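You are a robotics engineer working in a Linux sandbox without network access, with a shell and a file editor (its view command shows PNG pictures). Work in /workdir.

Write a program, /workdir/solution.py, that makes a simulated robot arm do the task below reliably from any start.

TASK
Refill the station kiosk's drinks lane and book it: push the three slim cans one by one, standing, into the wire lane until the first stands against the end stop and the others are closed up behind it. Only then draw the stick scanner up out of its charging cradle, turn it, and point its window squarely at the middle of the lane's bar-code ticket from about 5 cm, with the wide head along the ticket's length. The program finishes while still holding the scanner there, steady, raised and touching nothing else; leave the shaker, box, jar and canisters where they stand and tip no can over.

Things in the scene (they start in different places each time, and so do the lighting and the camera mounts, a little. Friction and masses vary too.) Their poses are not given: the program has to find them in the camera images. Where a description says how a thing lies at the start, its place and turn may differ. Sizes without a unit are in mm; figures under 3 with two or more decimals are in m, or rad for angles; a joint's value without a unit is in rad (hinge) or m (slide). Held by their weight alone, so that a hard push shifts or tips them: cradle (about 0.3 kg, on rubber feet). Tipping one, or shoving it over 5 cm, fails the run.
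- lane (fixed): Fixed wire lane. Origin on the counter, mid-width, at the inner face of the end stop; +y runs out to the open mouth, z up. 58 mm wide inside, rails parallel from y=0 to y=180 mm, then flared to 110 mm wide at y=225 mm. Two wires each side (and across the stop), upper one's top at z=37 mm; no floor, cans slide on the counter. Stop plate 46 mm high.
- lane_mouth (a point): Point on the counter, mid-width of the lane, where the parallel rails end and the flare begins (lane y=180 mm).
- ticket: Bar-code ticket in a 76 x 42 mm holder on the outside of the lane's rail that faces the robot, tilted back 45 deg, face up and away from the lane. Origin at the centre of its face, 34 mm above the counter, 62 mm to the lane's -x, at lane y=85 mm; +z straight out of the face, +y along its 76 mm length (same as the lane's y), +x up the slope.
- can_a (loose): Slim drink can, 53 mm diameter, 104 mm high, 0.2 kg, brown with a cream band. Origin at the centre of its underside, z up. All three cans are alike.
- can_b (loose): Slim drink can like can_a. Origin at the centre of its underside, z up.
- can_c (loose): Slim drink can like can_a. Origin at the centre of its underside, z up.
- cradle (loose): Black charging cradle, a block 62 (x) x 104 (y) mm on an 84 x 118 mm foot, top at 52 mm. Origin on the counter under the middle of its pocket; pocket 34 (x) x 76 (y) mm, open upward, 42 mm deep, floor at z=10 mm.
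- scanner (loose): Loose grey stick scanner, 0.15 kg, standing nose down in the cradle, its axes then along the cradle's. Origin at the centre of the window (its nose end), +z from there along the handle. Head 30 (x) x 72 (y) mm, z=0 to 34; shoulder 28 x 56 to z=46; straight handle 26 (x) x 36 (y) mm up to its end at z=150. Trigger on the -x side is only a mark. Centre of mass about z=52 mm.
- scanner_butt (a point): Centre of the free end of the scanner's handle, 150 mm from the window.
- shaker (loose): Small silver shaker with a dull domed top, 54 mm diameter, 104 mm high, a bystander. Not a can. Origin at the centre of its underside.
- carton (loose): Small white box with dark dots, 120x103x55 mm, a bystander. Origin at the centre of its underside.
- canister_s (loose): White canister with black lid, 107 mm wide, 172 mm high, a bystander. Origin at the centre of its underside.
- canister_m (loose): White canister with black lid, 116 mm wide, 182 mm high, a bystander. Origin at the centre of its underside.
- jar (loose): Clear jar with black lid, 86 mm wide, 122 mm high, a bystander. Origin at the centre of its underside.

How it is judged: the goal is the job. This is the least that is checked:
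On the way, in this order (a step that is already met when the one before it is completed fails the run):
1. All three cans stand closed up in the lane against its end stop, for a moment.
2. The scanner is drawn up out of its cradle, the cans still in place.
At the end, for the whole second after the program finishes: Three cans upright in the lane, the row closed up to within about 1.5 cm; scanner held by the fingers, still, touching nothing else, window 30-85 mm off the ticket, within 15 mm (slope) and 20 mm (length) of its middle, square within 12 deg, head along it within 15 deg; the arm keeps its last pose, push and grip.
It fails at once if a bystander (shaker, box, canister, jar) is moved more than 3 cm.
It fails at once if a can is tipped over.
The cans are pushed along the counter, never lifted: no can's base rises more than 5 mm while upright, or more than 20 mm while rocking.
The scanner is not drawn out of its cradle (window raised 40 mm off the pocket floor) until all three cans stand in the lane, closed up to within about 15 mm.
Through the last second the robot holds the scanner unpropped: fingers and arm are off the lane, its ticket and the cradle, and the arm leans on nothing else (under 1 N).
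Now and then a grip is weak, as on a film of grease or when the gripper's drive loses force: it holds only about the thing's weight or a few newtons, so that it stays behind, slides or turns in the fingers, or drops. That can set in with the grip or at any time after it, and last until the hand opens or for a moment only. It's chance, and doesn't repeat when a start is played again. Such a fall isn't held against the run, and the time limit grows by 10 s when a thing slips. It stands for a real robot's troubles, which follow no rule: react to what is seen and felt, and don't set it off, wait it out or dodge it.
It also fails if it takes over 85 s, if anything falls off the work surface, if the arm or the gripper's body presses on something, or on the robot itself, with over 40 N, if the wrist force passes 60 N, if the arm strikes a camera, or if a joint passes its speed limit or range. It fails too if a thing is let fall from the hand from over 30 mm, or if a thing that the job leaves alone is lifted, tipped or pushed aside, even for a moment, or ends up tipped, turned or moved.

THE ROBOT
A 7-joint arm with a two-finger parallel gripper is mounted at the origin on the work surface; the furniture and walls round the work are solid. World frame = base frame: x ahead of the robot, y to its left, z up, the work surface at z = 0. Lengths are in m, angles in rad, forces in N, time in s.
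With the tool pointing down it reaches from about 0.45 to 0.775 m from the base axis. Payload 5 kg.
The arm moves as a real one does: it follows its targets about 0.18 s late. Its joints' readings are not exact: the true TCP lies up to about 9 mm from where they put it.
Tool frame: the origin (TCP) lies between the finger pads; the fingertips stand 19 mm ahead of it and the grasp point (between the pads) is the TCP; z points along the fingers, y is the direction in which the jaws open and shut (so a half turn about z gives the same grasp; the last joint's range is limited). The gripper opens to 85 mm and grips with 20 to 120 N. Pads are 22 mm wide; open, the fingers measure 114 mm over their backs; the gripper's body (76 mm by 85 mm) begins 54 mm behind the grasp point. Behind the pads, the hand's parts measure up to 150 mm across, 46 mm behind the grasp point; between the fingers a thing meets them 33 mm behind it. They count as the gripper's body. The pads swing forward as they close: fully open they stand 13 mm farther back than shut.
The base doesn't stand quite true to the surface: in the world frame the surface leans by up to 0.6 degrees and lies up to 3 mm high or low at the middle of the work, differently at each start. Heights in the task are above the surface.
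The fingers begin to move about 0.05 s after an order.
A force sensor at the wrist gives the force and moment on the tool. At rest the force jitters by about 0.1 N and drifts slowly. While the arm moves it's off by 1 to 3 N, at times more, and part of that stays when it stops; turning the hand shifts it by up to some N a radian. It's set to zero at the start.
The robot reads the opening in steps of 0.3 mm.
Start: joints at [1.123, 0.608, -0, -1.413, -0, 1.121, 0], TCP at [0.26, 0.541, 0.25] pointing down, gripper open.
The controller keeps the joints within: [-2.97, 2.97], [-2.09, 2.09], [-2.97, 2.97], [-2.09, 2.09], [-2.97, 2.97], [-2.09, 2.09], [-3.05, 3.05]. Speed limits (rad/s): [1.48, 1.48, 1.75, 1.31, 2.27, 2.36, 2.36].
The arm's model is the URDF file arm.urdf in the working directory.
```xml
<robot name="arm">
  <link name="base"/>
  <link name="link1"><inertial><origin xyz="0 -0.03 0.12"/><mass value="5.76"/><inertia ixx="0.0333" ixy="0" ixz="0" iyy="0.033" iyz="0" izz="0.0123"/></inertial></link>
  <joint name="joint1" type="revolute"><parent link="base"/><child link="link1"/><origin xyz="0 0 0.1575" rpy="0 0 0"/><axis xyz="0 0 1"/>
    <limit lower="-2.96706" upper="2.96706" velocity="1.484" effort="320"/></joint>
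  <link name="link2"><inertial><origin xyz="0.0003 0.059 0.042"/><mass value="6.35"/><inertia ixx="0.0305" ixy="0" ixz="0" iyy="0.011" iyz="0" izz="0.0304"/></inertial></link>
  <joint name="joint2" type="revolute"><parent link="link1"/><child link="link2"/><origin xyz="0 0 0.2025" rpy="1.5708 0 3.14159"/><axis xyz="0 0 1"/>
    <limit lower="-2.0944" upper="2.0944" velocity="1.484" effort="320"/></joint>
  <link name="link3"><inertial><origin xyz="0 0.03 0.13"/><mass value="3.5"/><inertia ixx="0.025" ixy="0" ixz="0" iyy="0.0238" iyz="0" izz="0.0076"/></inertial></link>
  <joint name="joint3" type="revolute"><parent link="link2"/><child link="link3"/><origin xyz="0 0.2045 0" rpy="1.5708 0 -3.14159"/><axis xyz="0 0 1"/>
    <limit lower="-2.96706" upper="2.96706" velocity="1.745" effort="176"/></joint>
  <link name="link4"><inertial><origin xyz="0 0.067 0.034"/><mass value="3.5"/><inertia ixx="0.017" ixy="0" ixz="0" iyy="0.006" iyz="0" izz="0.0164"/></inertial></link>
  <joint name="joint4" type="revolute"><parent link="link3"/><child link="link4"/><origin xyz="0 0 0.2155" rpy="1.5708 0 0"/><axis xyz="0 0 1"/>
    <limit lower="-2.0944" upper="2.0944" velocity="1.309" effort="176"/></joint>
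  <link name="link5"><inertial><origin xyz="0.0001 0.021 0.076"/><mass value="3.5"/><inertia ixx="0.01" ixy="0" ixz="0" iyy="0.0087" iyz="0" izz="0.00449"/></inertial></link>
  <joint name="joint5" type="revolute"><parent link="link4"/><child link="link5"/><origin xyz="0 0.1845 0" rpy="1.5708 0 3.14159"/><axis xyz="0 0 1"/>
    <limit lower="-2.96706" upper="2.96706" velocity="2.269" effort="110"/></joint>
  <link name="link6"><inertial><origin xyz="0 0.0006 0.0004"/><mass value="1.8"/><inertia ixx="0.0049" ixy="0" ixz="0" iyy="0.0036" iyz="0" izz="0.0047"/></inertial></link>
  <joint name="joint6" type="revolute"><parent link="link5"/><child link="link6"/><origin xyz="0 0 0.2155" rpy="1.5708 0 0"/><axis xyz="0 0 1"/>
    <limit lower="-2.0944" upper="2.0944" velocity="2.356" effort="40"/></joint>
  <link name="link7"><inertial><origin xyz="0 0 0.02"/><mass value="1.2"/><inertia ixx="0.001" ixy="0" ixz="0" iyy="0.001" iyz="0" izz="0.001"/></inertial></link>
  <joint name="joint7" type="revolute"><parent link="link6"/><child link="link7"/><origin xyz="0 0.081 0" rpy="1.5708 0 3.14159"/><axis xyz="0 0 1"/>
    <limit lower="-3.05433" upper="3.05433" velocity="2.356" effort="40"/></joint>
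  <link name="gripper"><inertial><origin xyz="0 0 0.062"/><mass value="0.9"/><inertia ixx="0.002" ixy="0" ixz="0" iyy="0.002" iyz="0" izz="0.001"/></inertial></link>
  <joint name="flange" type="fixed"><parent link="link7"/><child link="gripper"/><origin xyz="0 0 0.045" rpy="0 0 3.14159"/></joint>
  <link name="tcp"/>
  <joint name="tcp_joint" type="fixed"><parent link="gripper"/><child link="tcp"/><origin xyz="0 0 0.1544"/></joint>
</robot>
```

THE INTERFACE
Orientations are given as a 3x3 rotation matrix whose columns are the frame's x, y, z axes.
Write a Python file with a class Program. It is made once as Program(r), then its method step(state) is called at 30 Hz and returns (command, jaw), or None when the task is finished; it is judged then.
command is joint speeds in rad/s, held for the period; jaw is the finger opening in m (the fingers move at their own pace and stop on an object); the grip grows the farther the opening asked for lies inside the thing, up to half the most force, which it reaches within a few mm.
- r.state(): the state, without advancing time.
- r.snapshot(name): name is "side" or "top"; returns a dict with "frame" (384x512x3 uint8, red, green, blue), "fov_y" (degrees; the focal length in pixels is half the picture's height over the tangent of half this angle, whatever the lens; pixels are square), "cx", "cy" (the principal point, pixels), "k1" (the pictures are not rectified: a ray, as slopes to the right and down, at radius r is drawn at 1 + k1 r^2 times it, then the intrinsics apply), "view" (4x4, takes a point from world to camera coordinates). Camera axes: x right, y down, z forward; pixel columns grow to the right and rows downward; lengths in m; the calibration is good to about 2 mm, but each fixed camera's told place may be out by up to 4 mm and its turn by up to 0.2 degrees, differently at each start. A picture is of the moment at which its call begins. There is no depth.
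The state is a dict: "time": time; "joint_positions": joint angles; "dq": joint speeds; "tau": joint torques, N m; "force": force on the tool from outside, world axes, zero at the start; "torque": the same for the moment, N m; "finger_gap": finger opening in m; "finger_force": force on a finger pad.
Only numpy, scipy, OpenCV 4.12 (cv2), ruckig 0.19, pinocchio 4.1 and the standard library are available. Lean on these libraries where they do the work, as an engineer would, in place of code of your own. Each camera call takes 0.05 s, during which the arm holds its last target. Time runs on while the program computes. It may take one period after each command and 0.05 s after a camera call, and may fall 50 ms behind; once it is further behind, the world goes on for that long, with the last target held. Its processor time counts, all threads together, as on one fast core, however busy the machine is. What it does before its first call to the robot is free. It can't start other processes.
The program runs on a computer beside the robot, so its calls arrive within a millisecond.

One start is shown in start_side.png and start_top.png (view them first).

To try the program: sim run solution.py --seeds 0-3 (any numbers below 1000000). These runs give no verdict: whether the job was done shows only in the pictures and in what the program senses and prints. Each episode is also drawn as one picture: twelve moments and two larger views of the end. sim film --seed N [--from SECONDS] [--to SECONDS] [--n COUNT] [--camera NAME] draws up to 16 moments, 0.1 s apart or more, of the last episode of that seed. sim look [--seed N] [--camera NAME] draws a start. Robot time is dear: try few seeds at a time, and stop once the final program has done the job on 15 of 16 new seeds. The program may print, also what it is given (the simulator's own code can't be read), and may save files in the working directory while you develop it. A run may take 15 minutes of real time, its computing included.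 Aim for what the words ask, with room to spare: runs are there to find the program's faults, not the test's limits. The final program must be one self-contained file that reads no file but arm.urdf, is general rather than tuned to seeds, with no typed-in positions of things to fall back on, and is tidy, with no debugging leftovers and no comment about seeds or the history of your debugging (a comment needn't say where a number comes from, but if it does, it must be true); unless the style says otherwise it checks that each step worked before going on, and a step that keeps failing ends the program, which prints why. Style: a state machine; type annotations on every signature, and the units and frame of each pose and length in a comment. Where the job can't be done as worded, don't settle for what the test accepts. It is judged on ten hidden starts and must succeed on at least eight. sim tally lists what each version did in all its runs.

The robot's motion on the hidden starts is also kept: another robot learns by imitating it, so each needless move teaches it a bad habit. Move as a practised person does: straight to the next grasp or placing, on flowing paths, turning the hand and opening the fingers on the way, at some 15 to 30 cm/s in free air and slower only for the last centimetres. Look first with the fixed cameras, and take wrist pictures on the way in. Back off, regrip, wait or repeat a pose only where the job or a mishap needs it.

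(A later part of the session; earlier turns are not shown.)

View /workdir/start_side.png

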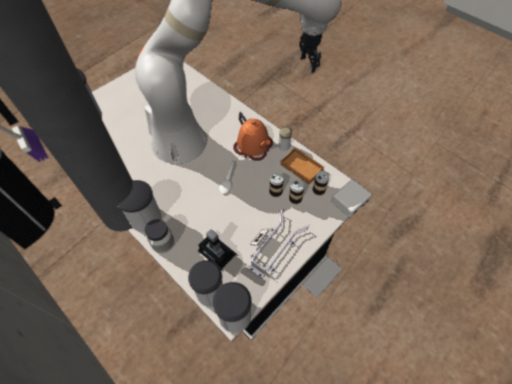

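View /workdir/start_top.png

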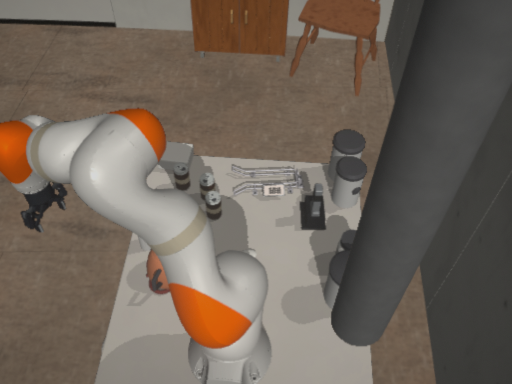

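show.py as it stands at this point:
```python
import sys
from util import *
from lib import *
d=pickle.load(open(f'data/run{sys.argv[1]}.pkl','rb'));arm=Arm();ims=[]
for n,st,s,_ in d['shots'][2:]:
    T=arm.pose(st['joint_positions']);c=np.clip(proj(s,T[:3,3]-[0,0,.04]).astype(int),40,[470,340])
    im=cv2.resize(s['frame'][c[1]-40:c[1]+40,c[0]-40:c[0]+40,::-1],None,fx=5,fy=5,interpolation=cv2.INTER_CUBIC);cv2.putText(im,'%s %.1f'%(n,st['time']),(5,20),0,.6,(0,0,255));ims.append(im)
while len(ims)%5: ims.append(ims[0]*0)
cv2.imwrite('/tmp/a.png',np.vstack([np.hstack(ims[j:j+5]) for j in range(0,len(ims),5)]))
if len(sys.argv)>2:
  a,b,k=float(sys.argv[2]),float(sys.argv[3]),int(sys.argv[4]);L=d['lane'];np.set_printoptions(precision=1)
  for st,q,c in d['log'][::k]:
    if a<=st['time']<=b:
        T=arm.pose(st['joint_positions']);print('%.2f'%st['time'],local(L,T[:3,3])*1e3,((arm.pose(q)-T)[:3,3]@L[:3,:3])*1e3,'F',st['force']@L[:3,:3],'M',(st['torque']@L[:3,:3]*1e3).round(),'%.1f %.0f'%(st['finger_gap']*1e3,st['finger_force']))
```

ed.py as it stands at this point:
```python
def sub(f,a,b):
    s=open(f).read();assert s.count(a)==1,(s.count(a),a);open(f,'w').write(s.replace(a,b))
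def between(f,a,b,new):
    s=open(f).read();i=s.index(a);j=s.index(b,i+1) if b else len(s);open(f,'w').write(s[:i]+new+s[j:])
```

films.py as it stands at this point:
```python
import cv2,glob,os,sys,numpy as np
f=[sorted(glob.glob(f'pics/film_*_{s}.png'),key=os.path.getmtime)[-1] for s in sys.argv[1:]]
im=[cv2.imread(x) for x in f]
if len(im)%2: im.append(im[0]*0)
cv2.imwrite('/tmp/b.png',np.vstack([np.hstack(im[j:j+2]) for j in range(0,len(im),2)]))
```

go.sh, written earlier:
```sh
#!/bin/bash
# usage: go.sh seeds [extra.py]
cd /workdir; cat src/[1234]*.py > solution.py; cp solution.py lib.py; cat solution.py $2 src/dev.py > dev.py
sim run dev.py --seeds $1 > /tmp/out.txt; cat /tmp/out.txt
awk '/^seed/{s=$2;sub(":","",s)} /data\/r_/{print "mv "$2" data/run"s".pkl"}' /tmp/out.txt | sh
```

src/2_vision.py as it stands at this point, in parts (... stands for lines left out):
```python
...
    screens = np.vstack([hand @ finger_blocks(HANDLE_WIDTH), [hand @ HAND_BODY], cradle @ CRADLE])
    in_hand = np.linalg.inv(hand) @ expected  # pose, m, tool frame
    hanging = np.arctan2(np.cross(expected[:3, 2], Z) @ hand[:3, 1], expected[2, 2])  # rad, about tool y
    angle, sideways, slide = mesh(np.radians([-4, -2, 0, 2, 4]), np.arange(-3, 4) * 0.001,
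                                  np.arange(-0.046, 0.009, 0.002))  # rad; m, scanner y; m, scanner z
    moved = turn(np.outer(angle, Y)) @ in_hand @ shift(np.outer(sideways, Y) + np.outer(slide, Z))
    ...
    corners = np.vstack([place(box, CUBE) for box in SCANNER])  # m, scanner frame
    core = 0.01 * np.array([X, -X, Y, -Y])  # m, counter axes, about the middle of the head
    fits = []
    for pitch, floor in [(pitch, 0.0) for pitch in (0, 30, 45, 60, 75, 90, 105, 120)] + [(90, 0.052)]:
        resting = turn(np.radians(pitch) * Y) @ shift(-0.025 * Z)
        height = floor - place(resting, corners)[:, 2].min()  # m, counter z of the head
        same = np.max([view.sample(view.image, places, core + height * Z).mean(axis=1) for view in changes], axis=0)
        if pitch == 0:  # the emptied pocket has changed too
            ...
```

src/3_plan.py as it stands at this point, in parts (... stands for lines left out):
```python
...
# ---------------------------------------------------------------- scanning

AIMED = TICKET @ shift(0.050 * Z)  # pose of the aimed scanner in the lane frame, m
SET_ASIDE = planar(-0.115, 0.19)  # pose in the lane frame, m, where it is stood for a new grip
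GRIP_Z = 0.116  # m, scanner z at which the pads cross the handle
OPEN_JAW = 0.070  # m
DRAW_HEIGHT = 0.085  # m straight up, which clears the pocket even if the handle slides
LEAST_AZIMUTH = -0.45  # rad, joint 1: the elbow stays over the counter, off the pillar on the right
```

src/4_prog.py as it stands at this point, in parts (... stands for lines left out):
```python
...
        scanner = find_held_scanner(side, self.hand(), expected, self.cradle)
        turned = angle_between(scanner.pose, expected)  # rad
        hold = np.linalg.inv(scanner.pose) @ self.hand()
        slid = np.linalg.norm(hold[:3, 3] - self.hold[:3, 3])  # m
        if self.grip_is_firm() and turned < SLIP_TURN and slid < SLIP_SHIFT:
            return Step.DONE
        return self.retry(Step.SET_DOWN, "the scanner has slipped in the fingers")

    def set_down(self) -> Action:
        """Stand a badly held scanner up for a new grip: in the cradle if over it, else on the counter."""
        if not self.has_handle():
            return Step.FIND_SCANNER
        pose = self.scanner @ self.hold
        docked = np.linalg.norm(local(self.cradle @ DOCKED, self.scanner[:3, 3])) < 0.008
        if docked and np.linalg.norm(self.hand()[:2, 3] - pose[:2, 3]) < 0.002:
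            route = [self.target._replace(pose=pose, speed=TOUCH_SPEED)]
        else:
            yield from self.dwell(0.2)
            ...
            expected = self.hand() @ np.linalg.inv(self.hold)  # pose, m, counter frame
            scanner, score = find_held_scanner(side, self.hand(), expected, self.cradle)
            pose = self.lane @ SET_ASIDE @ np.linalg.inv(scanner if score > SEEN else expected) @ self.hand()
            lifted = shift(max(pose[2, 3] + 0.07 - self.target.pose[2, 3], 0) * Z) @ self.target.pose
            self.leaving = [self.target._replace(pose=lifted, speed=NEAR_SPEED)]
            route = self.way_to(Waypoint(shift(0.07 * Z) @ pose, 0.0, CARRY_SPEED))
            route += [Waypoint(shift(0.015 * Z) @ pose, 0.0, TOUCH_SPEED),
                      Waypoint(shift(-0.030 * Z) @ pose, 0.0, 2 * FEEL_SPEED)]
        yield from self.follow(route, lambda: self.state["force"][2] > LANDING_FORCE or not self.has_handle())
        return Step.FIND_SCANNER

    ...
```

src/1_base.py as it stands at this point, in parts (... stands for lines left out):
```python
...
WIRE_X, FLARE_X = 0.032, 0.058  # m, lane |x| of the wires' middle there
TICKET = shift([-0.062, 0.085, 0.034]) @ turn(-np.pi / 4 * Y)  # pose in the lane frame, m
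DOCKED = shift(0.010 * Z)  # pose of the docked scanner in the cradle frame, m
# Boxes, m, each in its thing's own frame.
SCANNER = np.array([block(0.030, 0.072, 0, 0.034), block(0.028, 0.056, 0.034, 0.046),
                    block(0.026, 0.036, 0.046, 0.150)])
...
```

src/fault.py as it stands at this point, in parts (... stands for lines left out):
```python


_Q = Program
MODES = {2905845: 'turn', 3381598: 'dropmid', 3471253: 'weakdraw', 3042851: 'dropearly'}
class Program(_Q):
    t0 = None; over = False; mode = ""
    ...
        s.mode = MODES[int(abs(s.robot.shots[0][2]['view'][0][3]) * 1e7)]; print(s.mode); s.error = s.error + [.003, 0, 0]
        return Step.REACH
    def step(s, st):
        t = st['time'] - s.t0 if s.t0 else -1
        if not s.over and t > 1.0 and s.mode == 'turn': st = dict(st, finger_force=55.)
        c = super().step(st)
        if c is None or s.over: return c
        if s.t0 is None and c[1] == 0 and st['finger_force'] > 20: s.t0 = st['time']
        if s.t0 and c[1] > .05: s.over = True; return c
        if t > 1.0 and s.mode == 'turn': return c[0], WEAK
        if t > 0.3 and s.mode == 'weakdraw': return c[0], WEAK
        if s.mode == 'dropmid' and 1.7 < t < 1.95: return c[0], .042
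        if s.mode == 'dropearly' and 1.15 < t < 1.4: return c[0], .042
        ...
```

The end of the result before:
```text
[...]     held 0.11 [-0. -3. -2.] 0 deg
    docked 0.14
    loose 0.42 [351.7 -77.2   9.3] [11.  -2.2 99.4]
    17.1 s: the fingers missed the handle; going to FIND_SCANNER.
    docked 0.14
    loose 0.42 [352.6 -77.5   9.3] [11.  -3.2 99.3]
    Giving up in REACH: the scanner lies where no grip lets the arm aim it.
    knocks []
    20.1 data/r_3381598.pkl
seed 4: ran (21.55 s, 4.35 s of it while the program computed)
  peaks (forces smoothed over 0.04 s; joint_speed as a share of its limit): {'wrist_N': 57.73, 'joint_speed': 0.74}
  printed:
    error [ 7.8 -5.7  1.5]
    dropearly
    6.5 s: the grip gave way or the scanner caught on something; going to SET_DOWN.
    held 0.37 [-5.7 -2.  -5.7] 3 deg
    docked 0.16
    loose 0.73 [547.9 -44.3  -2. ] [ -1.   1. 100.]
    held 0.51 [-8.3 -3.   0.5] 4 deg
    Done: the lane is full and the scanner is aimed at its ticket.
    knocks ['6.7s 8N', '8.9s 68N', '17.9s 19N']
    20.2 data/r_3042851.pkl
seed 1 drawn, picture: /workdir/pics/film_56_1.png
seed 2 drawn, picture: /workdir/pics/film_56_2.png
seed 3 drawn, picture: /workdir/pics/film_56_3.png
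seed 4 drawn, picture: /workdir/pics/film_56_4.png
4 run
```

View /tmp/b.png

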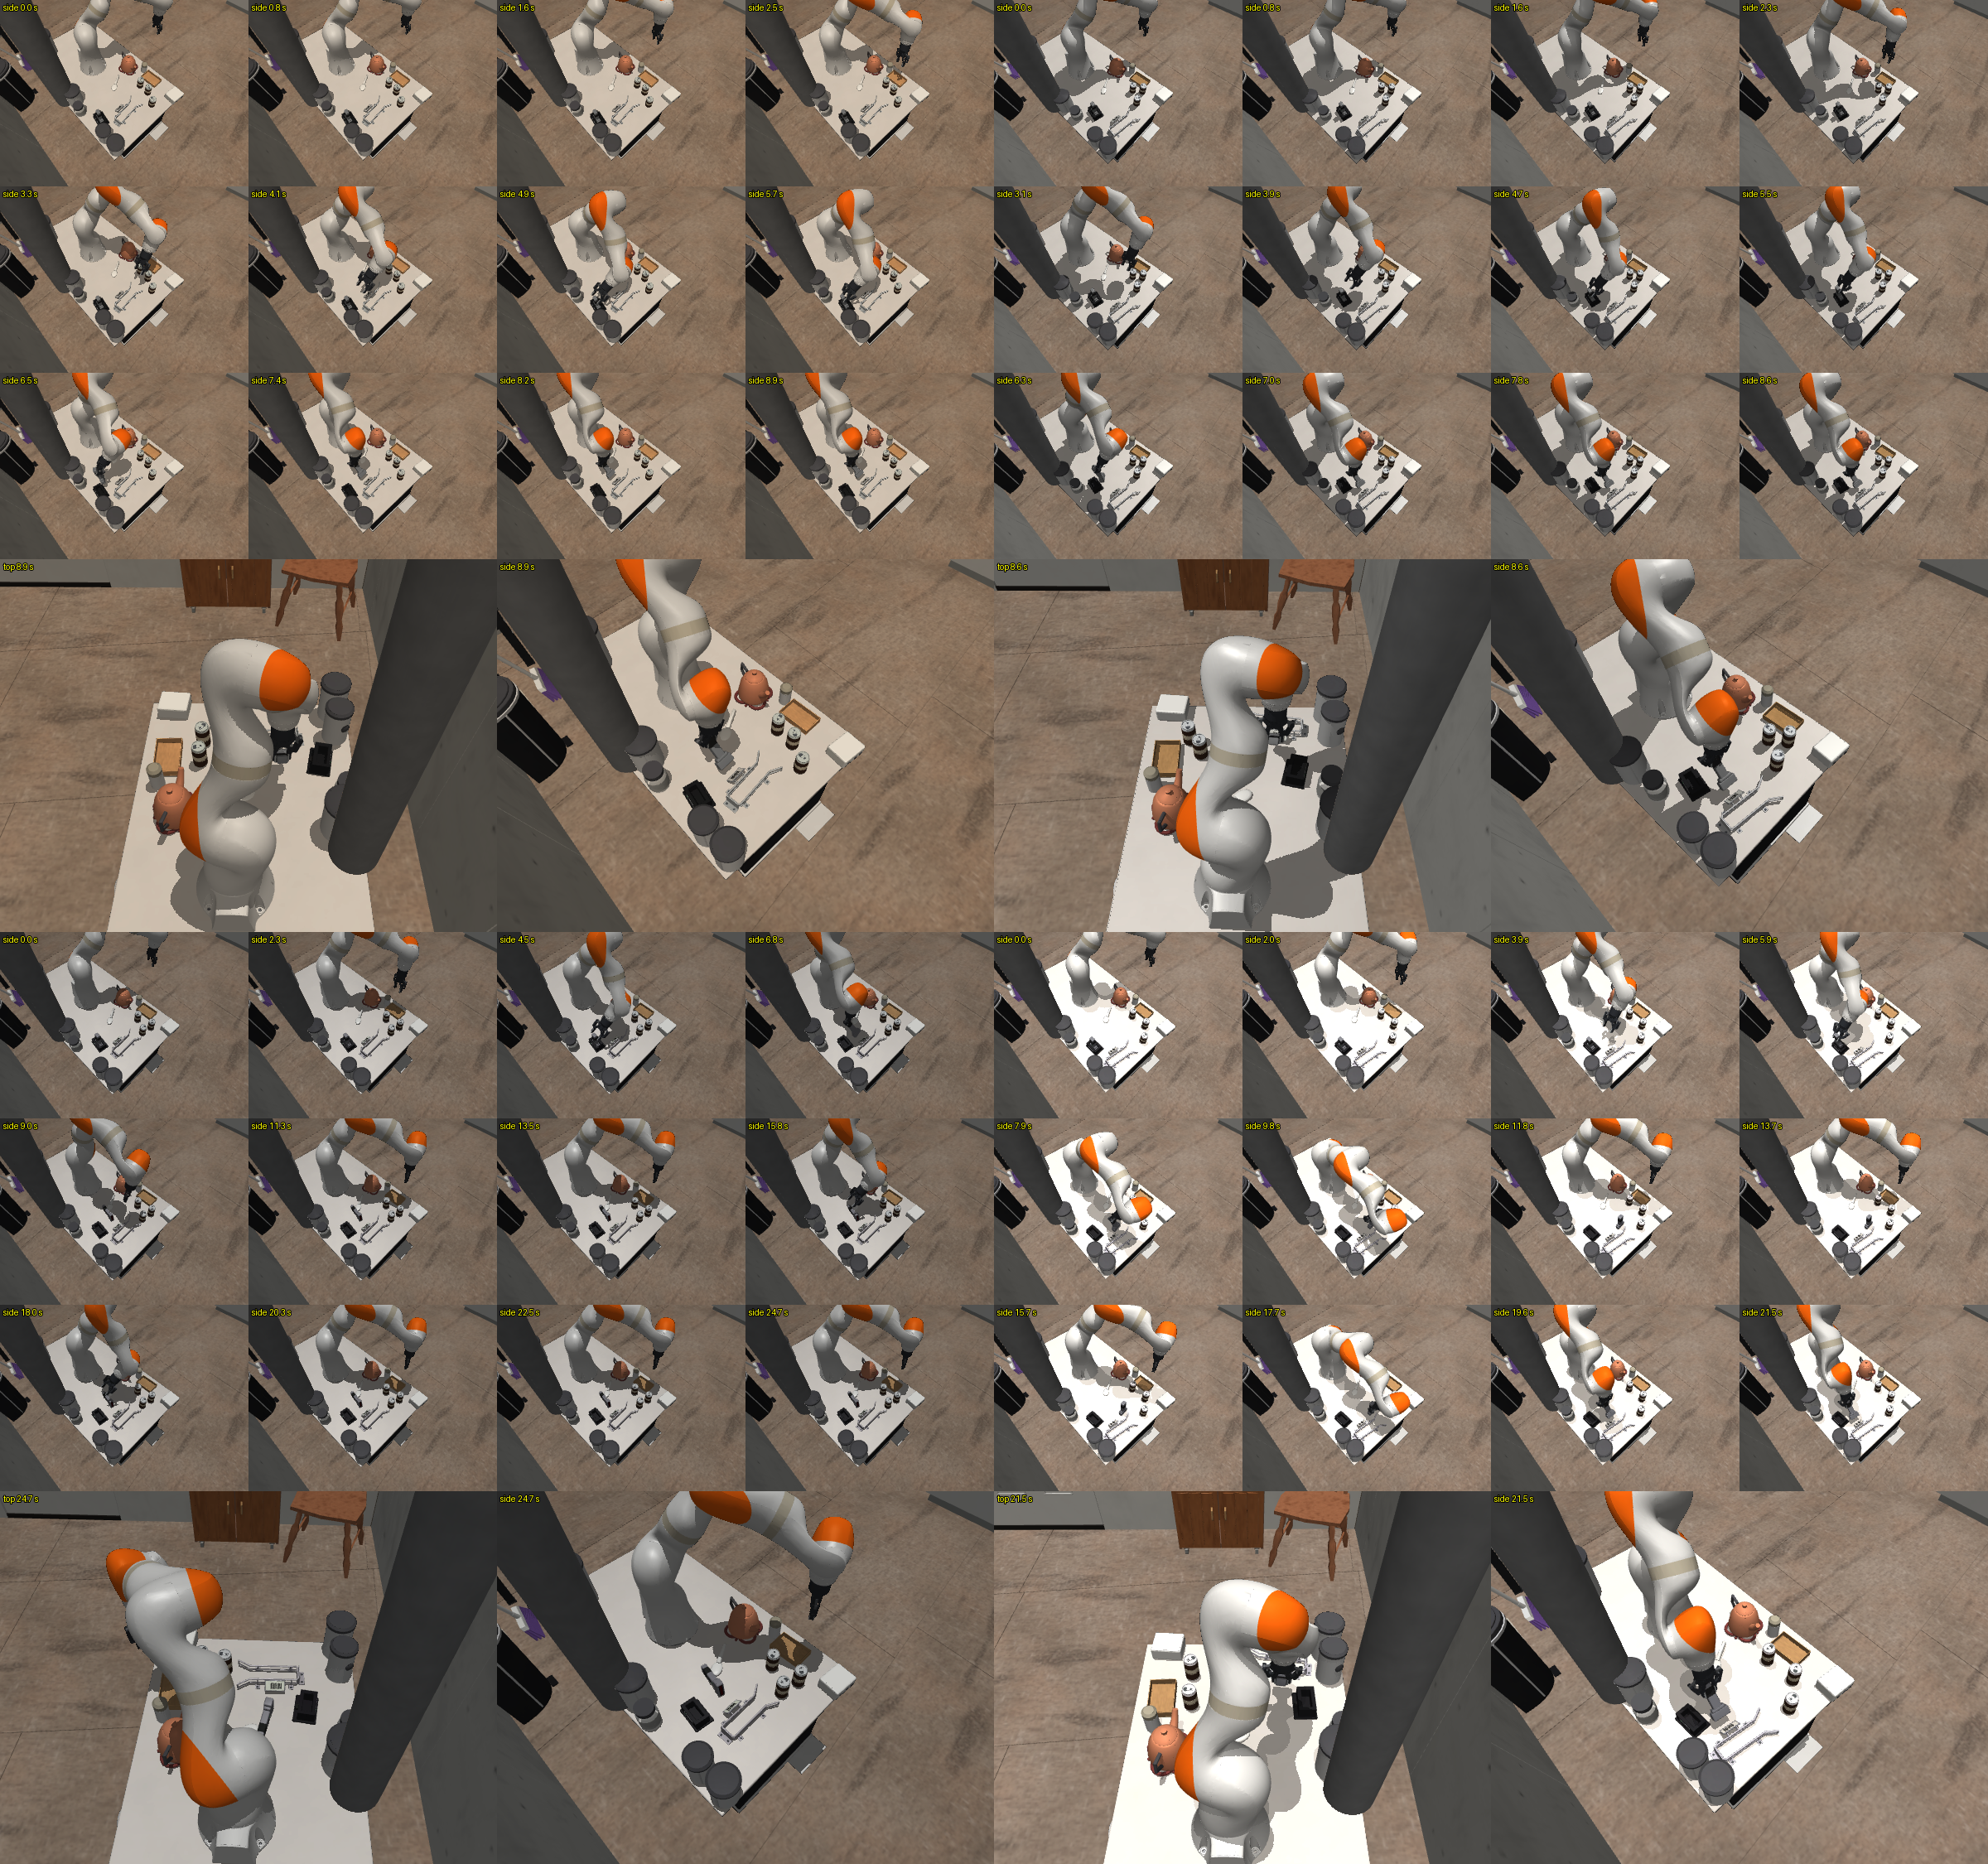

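```bash
cd /workdir; python show.py 2 4.9 6 3; python show.py 4 6.3 9.2 3; python - <<'E'
from ed import *
f='src/2_vision.py'
between(f,"    angle, sideways, slide = mesh","    fits = []",'''    angle, *play, slide = mesh(np.radians([-4, -2, 0, 2, 4]), [-0.004, 0, 0.004], np.arange(-2, 3) * 0.002,
                               np.arange(-0.046, 0.009, 0.002))  # rad; m along the scanner's x, y and z
    moved = turn(np.outer(angle, Y)) @ in_hand @ shift(np.transpose([*play, slide]))
''')
between(f,"    for pitch, floor in","        height = floor",'''    rests = [(pitch, 0, 0.0) for pitch in (0, 30, 45, 60, 75, 90, 105, 120)] + [(99, 90, 0.0), (90, 0, 0.052)]
    for pitch, roll, floor in rests:  # degrees off upright and about the handle; m, counter z beneath it
        resting = turn(np.radians(pitch) * Y) @ turn(np.radians(roll) * Z) @ shift(-0.025 * Z)
''')
f='src/3_plan.py'
sub(f,"SET_ASIDE = planar(-0.115, 0.19)","SET_ASIDE = planar(-0.115, 0.20, np.pi / 3)")
f='src/4_prog.py'
sub(f,"slid = np.linalg.norm(hold[:3, 3] - self.hold[:3, 3])  # m","slid = abs(hold[2, 3] - self.hold[2, 3])  # m, scanner z")
between(f,"            lifted = shift","        yield from self.follow(route, lambda: self.state[\"force\"][2]",'''            feeling = shift((LONGEST_HANG - pose[2, 3]) * Z) @ pose
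            above = shift(0.05 * Z) @ feeling
            lifted = shift(max(above[2, 3] - self.target.pose[2, 3], 0) * Z) @ self.target.pose
            self.leaving = [self.target._replace(pose=lifted, speed=NEAR_SPEED)]
            route = self.way_to(Waypoint(above, 0.0, CARRY_SPEED))
            route += [Waypoint(feeling, 0.0, LANE_SPEED), Waypoint(shift(-0.02 * Z) @ pose, 0.0, FEEL_SPEED)]
''')
sub(f,"            route = [self.target._replace(pose=pose, speed=TOUCH_SPEED)]",'''            feeling = shift(min(self.target.pose[2, 3] - pose[2, 3], DRAW_HEIGHT) * Z) @ pose
            route = [self.target._replace(pose=goal, speed=FEEL_SPEED) for goal in (feeling, pose)]''')
sub(f,'''            feeling = shift(min(self.target.pose[2, 3] - pose[2, 3], DRAW_HEIGHT) * Z) @ pose
            route = [self.target._replace(pose=goal, speed=FEEL_SPEED) for goal in (feeling, pose)]''',"            route = [self.target._replace(pose=pose, speed=FEEL_SPEED)]")
sub(f,"np.linalg.norm(self.hand()[:2, 3] - pose[:2, 3]) < 0.002:","np.linalg.norm(local(pose, self.hand()[:3, 3])) < POCKET_DEPTH:")
sub(f,"in the cradle if over it","in the cradle if still in it")
sub('src/1_base.py',"# Boxes, m, each","POCKET_DEPTH = 0.042  # m\n# Boxes, m, each")
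sub('src/3_plan.py',"OPEN_JAW = ","LONGEST_HANG = 0.168  # m from the TCP to the window when the handle has slid to its very end\nOPEN_JAW = ")
f='src/fault.py'
sub(f,"        t = st['time'] - s.t0 if s.t0 else -1\n","""        t = st['time'] - s.t0 if s.t0 else -1
        global WEAK
        if t > (1.0 if s.mode == 'turn' else .15): WEAK += np.clip((st['finger_force'] - 3) * 2e-5, -2e-4, 2e-4)
""")
sub(f,"3381598: 'dropmid', 3471253: 'weakdraw', 3042851: 'dropearly'","3308260: 'dropmid', 3471253: 'weakdraw', 3042851: 'dropearly'")
sub(f,"t > 0.3 and","t > 0.15 and")
E
bash go.sh 1,2,4,5 src/fault.py; python films.py 1 2 4 5
```

View /tmp/b.png

```text
4.91 [-206.4    1.6  128.5] [0.  0.1 0.5] F [-0.5  1.   3.9] M [ 400.  -43. -129.] 35.1 61
5.01 [-206.3    1.6  128.6] [0.  0.1 5.2] F [ 0.1  0.1 -0.2] M [ 896. -134.  -39.] 35.1 61
5.11 [-206.4    1.7  130.2] [ 0.  -0.1 14.8] F [ 0.4 -0.6 -3.1] M [1156.  -99.  -32.] 35.1 61
5.21 [-206.4    1.7  136. ] [ 0.  -0.1 24.3] F [-0.3 -0.6 -3.7] M [1169.  -81.  -68.] 35.1 61
5.31 [-206.3    1.7  146.8] [-0.  -0.  29.5] F [-0.3  0.6 -3.8] M [1119. -128.   -9.] 35.7 26
5.41 [-206.1    1.7  160.7] [-0.3  0.  31.4] F [-1.1  1.1 -2.1] M [1081. -120.    6.] 35.7 26
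5.51 [-206.1    1.7  175.9] [-1.3  0.8 29.6] F [-1.7 -0.2 -1.7] M [1056. -116.  -10.] 35.7 26
5.61 [-206.4    2.1  190.8] [-3.7  3.2 22.9] F [-0.5  0.7 -0.8] M [1048. -104.   -3.] 35.7 26
5.71 [-207.8    3.3  203. ] [-5.9  6.8 13.8] F [ 1.4 -0.1 -0.9] M [ 998. -126.   -4.] 35.7 26
5.81 [-210.6    6.   210.8] [-5.8 10.2  6.8] F [ 0.4  0.2 -2.2] M [ 967. -148.    8.] 35.7 26
5.91 [-213.8   10.3  214.6] [-3.8 12.8  2.2] F [ 0.6 -1.8 -0.4] M [ 902. -178.  -11.] 35.7 26
6.32 [-182.7  -10.8  218.1] [-8.1 12.3  0.6] F [-0.5 -0.5 -1.1] M [800.  57.  -2.] 35.4 59
6.42 [-187.2   -5.4  218.6] [-3.5  6.2 -0.9] F [ 0.6  0.1 -0.6] M [669.  16. -19.] 36.9 0
6.52 [-189.9   -0.6  218.2] [ 2.9 -4.7  0.4] F [0.3 0.2 1.7] M [555. -15. -42.] 42.1 0
6.62 [-189.    -2.6  218.3] [ 1.9 -2.7  0.3] F [ 0.   0.6 -0.3] M [575. -35.  14.] 42.1 0
6.77 [-187.7   -4.7  218.5] [ 1.1 -0.3  0.2] F [-0.6 -0.   1.8] M [268. 179. -81.] 32.9 59
6.87 [-187.2   -5.1  218.6] [3.9 1.8 1. ] F [-0.8 -0.   1.2] M [414. 208. -96.] 32.9 59
6.97 [-186.    -4.6  219. ] [10.2  6.3  2.7] F [-0.3  0.  -1.3] M [757.  80. -41.] 32.9 59
7.07 [-182.    -2.5  220.1] [15.9 13.1  3.8] F [-1.8 -1.2 -1.3] M [738.  27. -55.] 32.9 60
7.17 [-174.7    2.3  222.1] [18.1 20.8  3.5] F [-0.7 -0.7 -1.7] M [705. -47. -11.] 32.9 60
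7.27 [-165.8   10.7  224. ] [17.9 27.9  2. ] F [-0.1  0.5 -0.5] M [ 681. -181.    9.] 32.9 60
7.37 [-156.7   22.7  225.3] [16.7 33.6  0.1] F [ 0.6 -0.6 -1.4] M [ 648. -292.   18.] 32.9 60
7.47 [-148.1   37.9  225.5] [15.2 37.2 -2. ] F [ 0.6  1.1 -0.4] M [ 586. -390.   21.] 32.9 60
7.57 [-140.3   55.2  224.7] [13.7 39.  -4. ] F [ 0.6 -0.4  0.1] M [ 539. -461.   12.] 32.9 60
7.67 [-133.2   73.9  222.8] [12.4 39.5 -5.8] F [ 1.2  2.1 -0.5] M [ 470. -546.   -9.] 32.9 60
7.77 [-126.8   93.1  219.9] [11.4 39.5 -7.3] F [ 1.2 -1.1  0.1] M [ 398. -634.   10.] 32.9 60
7.87 [-120.9  112.4  216.3] [10.6 39.2 -8.9] F [2.1 1.1 0.3] M [ 333. -710.    1.] 32.9 60
7.97 [-115.5  131.8  211.8] [  9.8  37.4 -10.2] F [ 0.5  1.5 -1.4] M [ 233. -779.  -10.] 32.9 60
8.07 [-110.5  150.6  206.7] [  7.8  30.6 -10.8] F [ 0.4 -0.8 -2. ] M [ 157. -839.    6.] 32.9 60
8.17 [-106.2  166.8  201.2] [  4.7  18.9 -10.6] F [ 1.  -0.9 -1.2] M [ 125. -918.  -45.] 32.9 60
8.27 [-103.5  177.8  195.7] [  2.1   8.5 -10.2] F [ 1.1  1.3 -1.1] M [  71. -938.  -44.] 32.9 60
8.37 [-102.1  183.1  190.6] [  0.7   3.2 -10. ] F [ 0.1  1.2 -1.6] M [  21. -970.  -25.] 32.9 60
8.47 [-101.6  185.2  185.6] [  0.2   1.1 -10. ] F [-0.4  1.1 -1.2] M [  -6. -948.  -28.] 32.9 60
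8.57 [-101.5  185.9  180.6] [  0.1   0.4 -10.1] F [-0.3  0.3 -1.8] M [ -18. -950.  -16.] 32.9 60
8.67 [-101.4  186.2  175.6] [  0.    0.1 -10.1] F [ 0.9  0.6 -1.2] M [ -21. -956.   -2.] 32.9 60
8.77 [-101.4  186.2  170.7] [ -0.    0.1 -10.1] F [ 1.4  0.9 -0.8] M [   5. -785.  -25.] 32.9 60
8.87 [-102.2  186.6  168.5] [ 0.6 -0.2  1. ] F [-2.8  8.1 67.6] M [ 1437.  9345. -1069.] 32.9 71
8.97 [-101.5  186.5  167.6] [-0.1 -0.   1.9] F [ 0.9  0.2 -0.8] M [  15. -831.  -22.] 43.6 0
9.07 [-101.5  186.4  168.6] [-0.   0.   0.9] F [0.3 0.7 0.2] M [  51. -780.  -42.] 58.3 0
9.17 [-101.6  186.5  169.2] [-0.  -0.   0.3] F [-0.   0.6  0.6] M [  27. -756.  -31.] 69.8 0
seed 1: ran (25.05 s, 4.22 s of it while the program computed)
  peaks (forces smoothed over 0.04 s; joint_speed as a share of its limit): {'wrist_N': 40.25, 'joint_speed': 0.72}
  printed:
    error [-0.5 -4.8  3.5]
    turn
    7.3 s: the grip gave way or the scanner caught on something; going to SET_DOWN.
    held 0.15 [-67.5  -4.   30.6] 35 deg
    docked 0.18
    loose 0.67 [ 399.6 -191.4    0. ] [ -2.  -0. 100.]
    held 0.50 [4. 4. 2.] 0 deg
    Done: the lane is full and the scanner is aimed at its ticket.
    knocks ['7.3s 47N', '21.6s 13N']
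    23.7 data/r_2905845.pkl
seed 2: ran (15.92 s, 0.74 s of it while the program computed)
  peaks (forces smoothed over 0.04 s; joint_speed as a share of its limit): {'wrist_N': 5.61, 'joint_speed': 0.31}
  printed:
    error [ 2.5 -0.5 -0.3]
    weakdraw
    5.3 s: the grip gave way or the scanner caught on something; going to SET_DOWN.
    docked 0.63
    held 0.53 [12.1  4.   2.3] 4 deg
    Done: the lane is full and the scanner is aimed at its ticket.
    knocks []
    14.6 data/r_3471253.pkl
seed 4: ran (21.29 s, 4.26 s of it while the program computed)
  peaks (forces smoothed over 0.04 s; joint_speed as a share of its limit): {'wrist_N': 22.95, 'joint_speed': 0.54}
  printed:
    error [ 7.8 -5.7  1.5]
    dropearly
    6.4 s: the grip gave way or the scanner caught on something; going to SET_DOWN.
    held 0.38 [ 10.2  -4.  -27.8] 4 deg
    docked 0.16
    loose 0.71 [516.3 -41.6  -1. ] [ -1.   1. 100.]
    held 0.59 [-0. -4.  0.] 0 deg
    Done: the lane is full and the scanner is aimed at its ticket.
    knocks ['6.6s 8N', '8.9s 27N', '17.8s 9N']
    19.9 data/r_3042851.pkl
seed 5: ran (15.24 s, 4.06 s of it while the program computed)
  peaks (forces smoothed over 0.04 s; joint_speed as a share of its limit): {'wrist_N': 7.19, 'joint_speed': 0.47}
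  printed:
    error [ 8.5 -3.7 -2.5]
    dropmid
    7.0 s: the grip gave way or the scanner caught on something; going to SET_DOWN.
    held 0.23 [ -4.  -4. -22.] 0 deg
    docked 0.18
    loose 0.67 [ 536.2 -151.1   13. ] [-99.4 -11.   -0.1]
    Giving up in REACH: the scanner lies where no grip lets the arm aim it.
    knocks ['5.2s 12N']
    10.4 data/r_3308260.pkl
seed 1 drawn, picture: /workdir/pics/film_60_1.png
seed 2 drawn, picture: /workdir/pics/film_60_2.png
seed 4 drawn, picture: /workdir/pics/film_60_4.png
seed 5 drawn, picture: /workdir/pics/film_60_5.png
4 run
```

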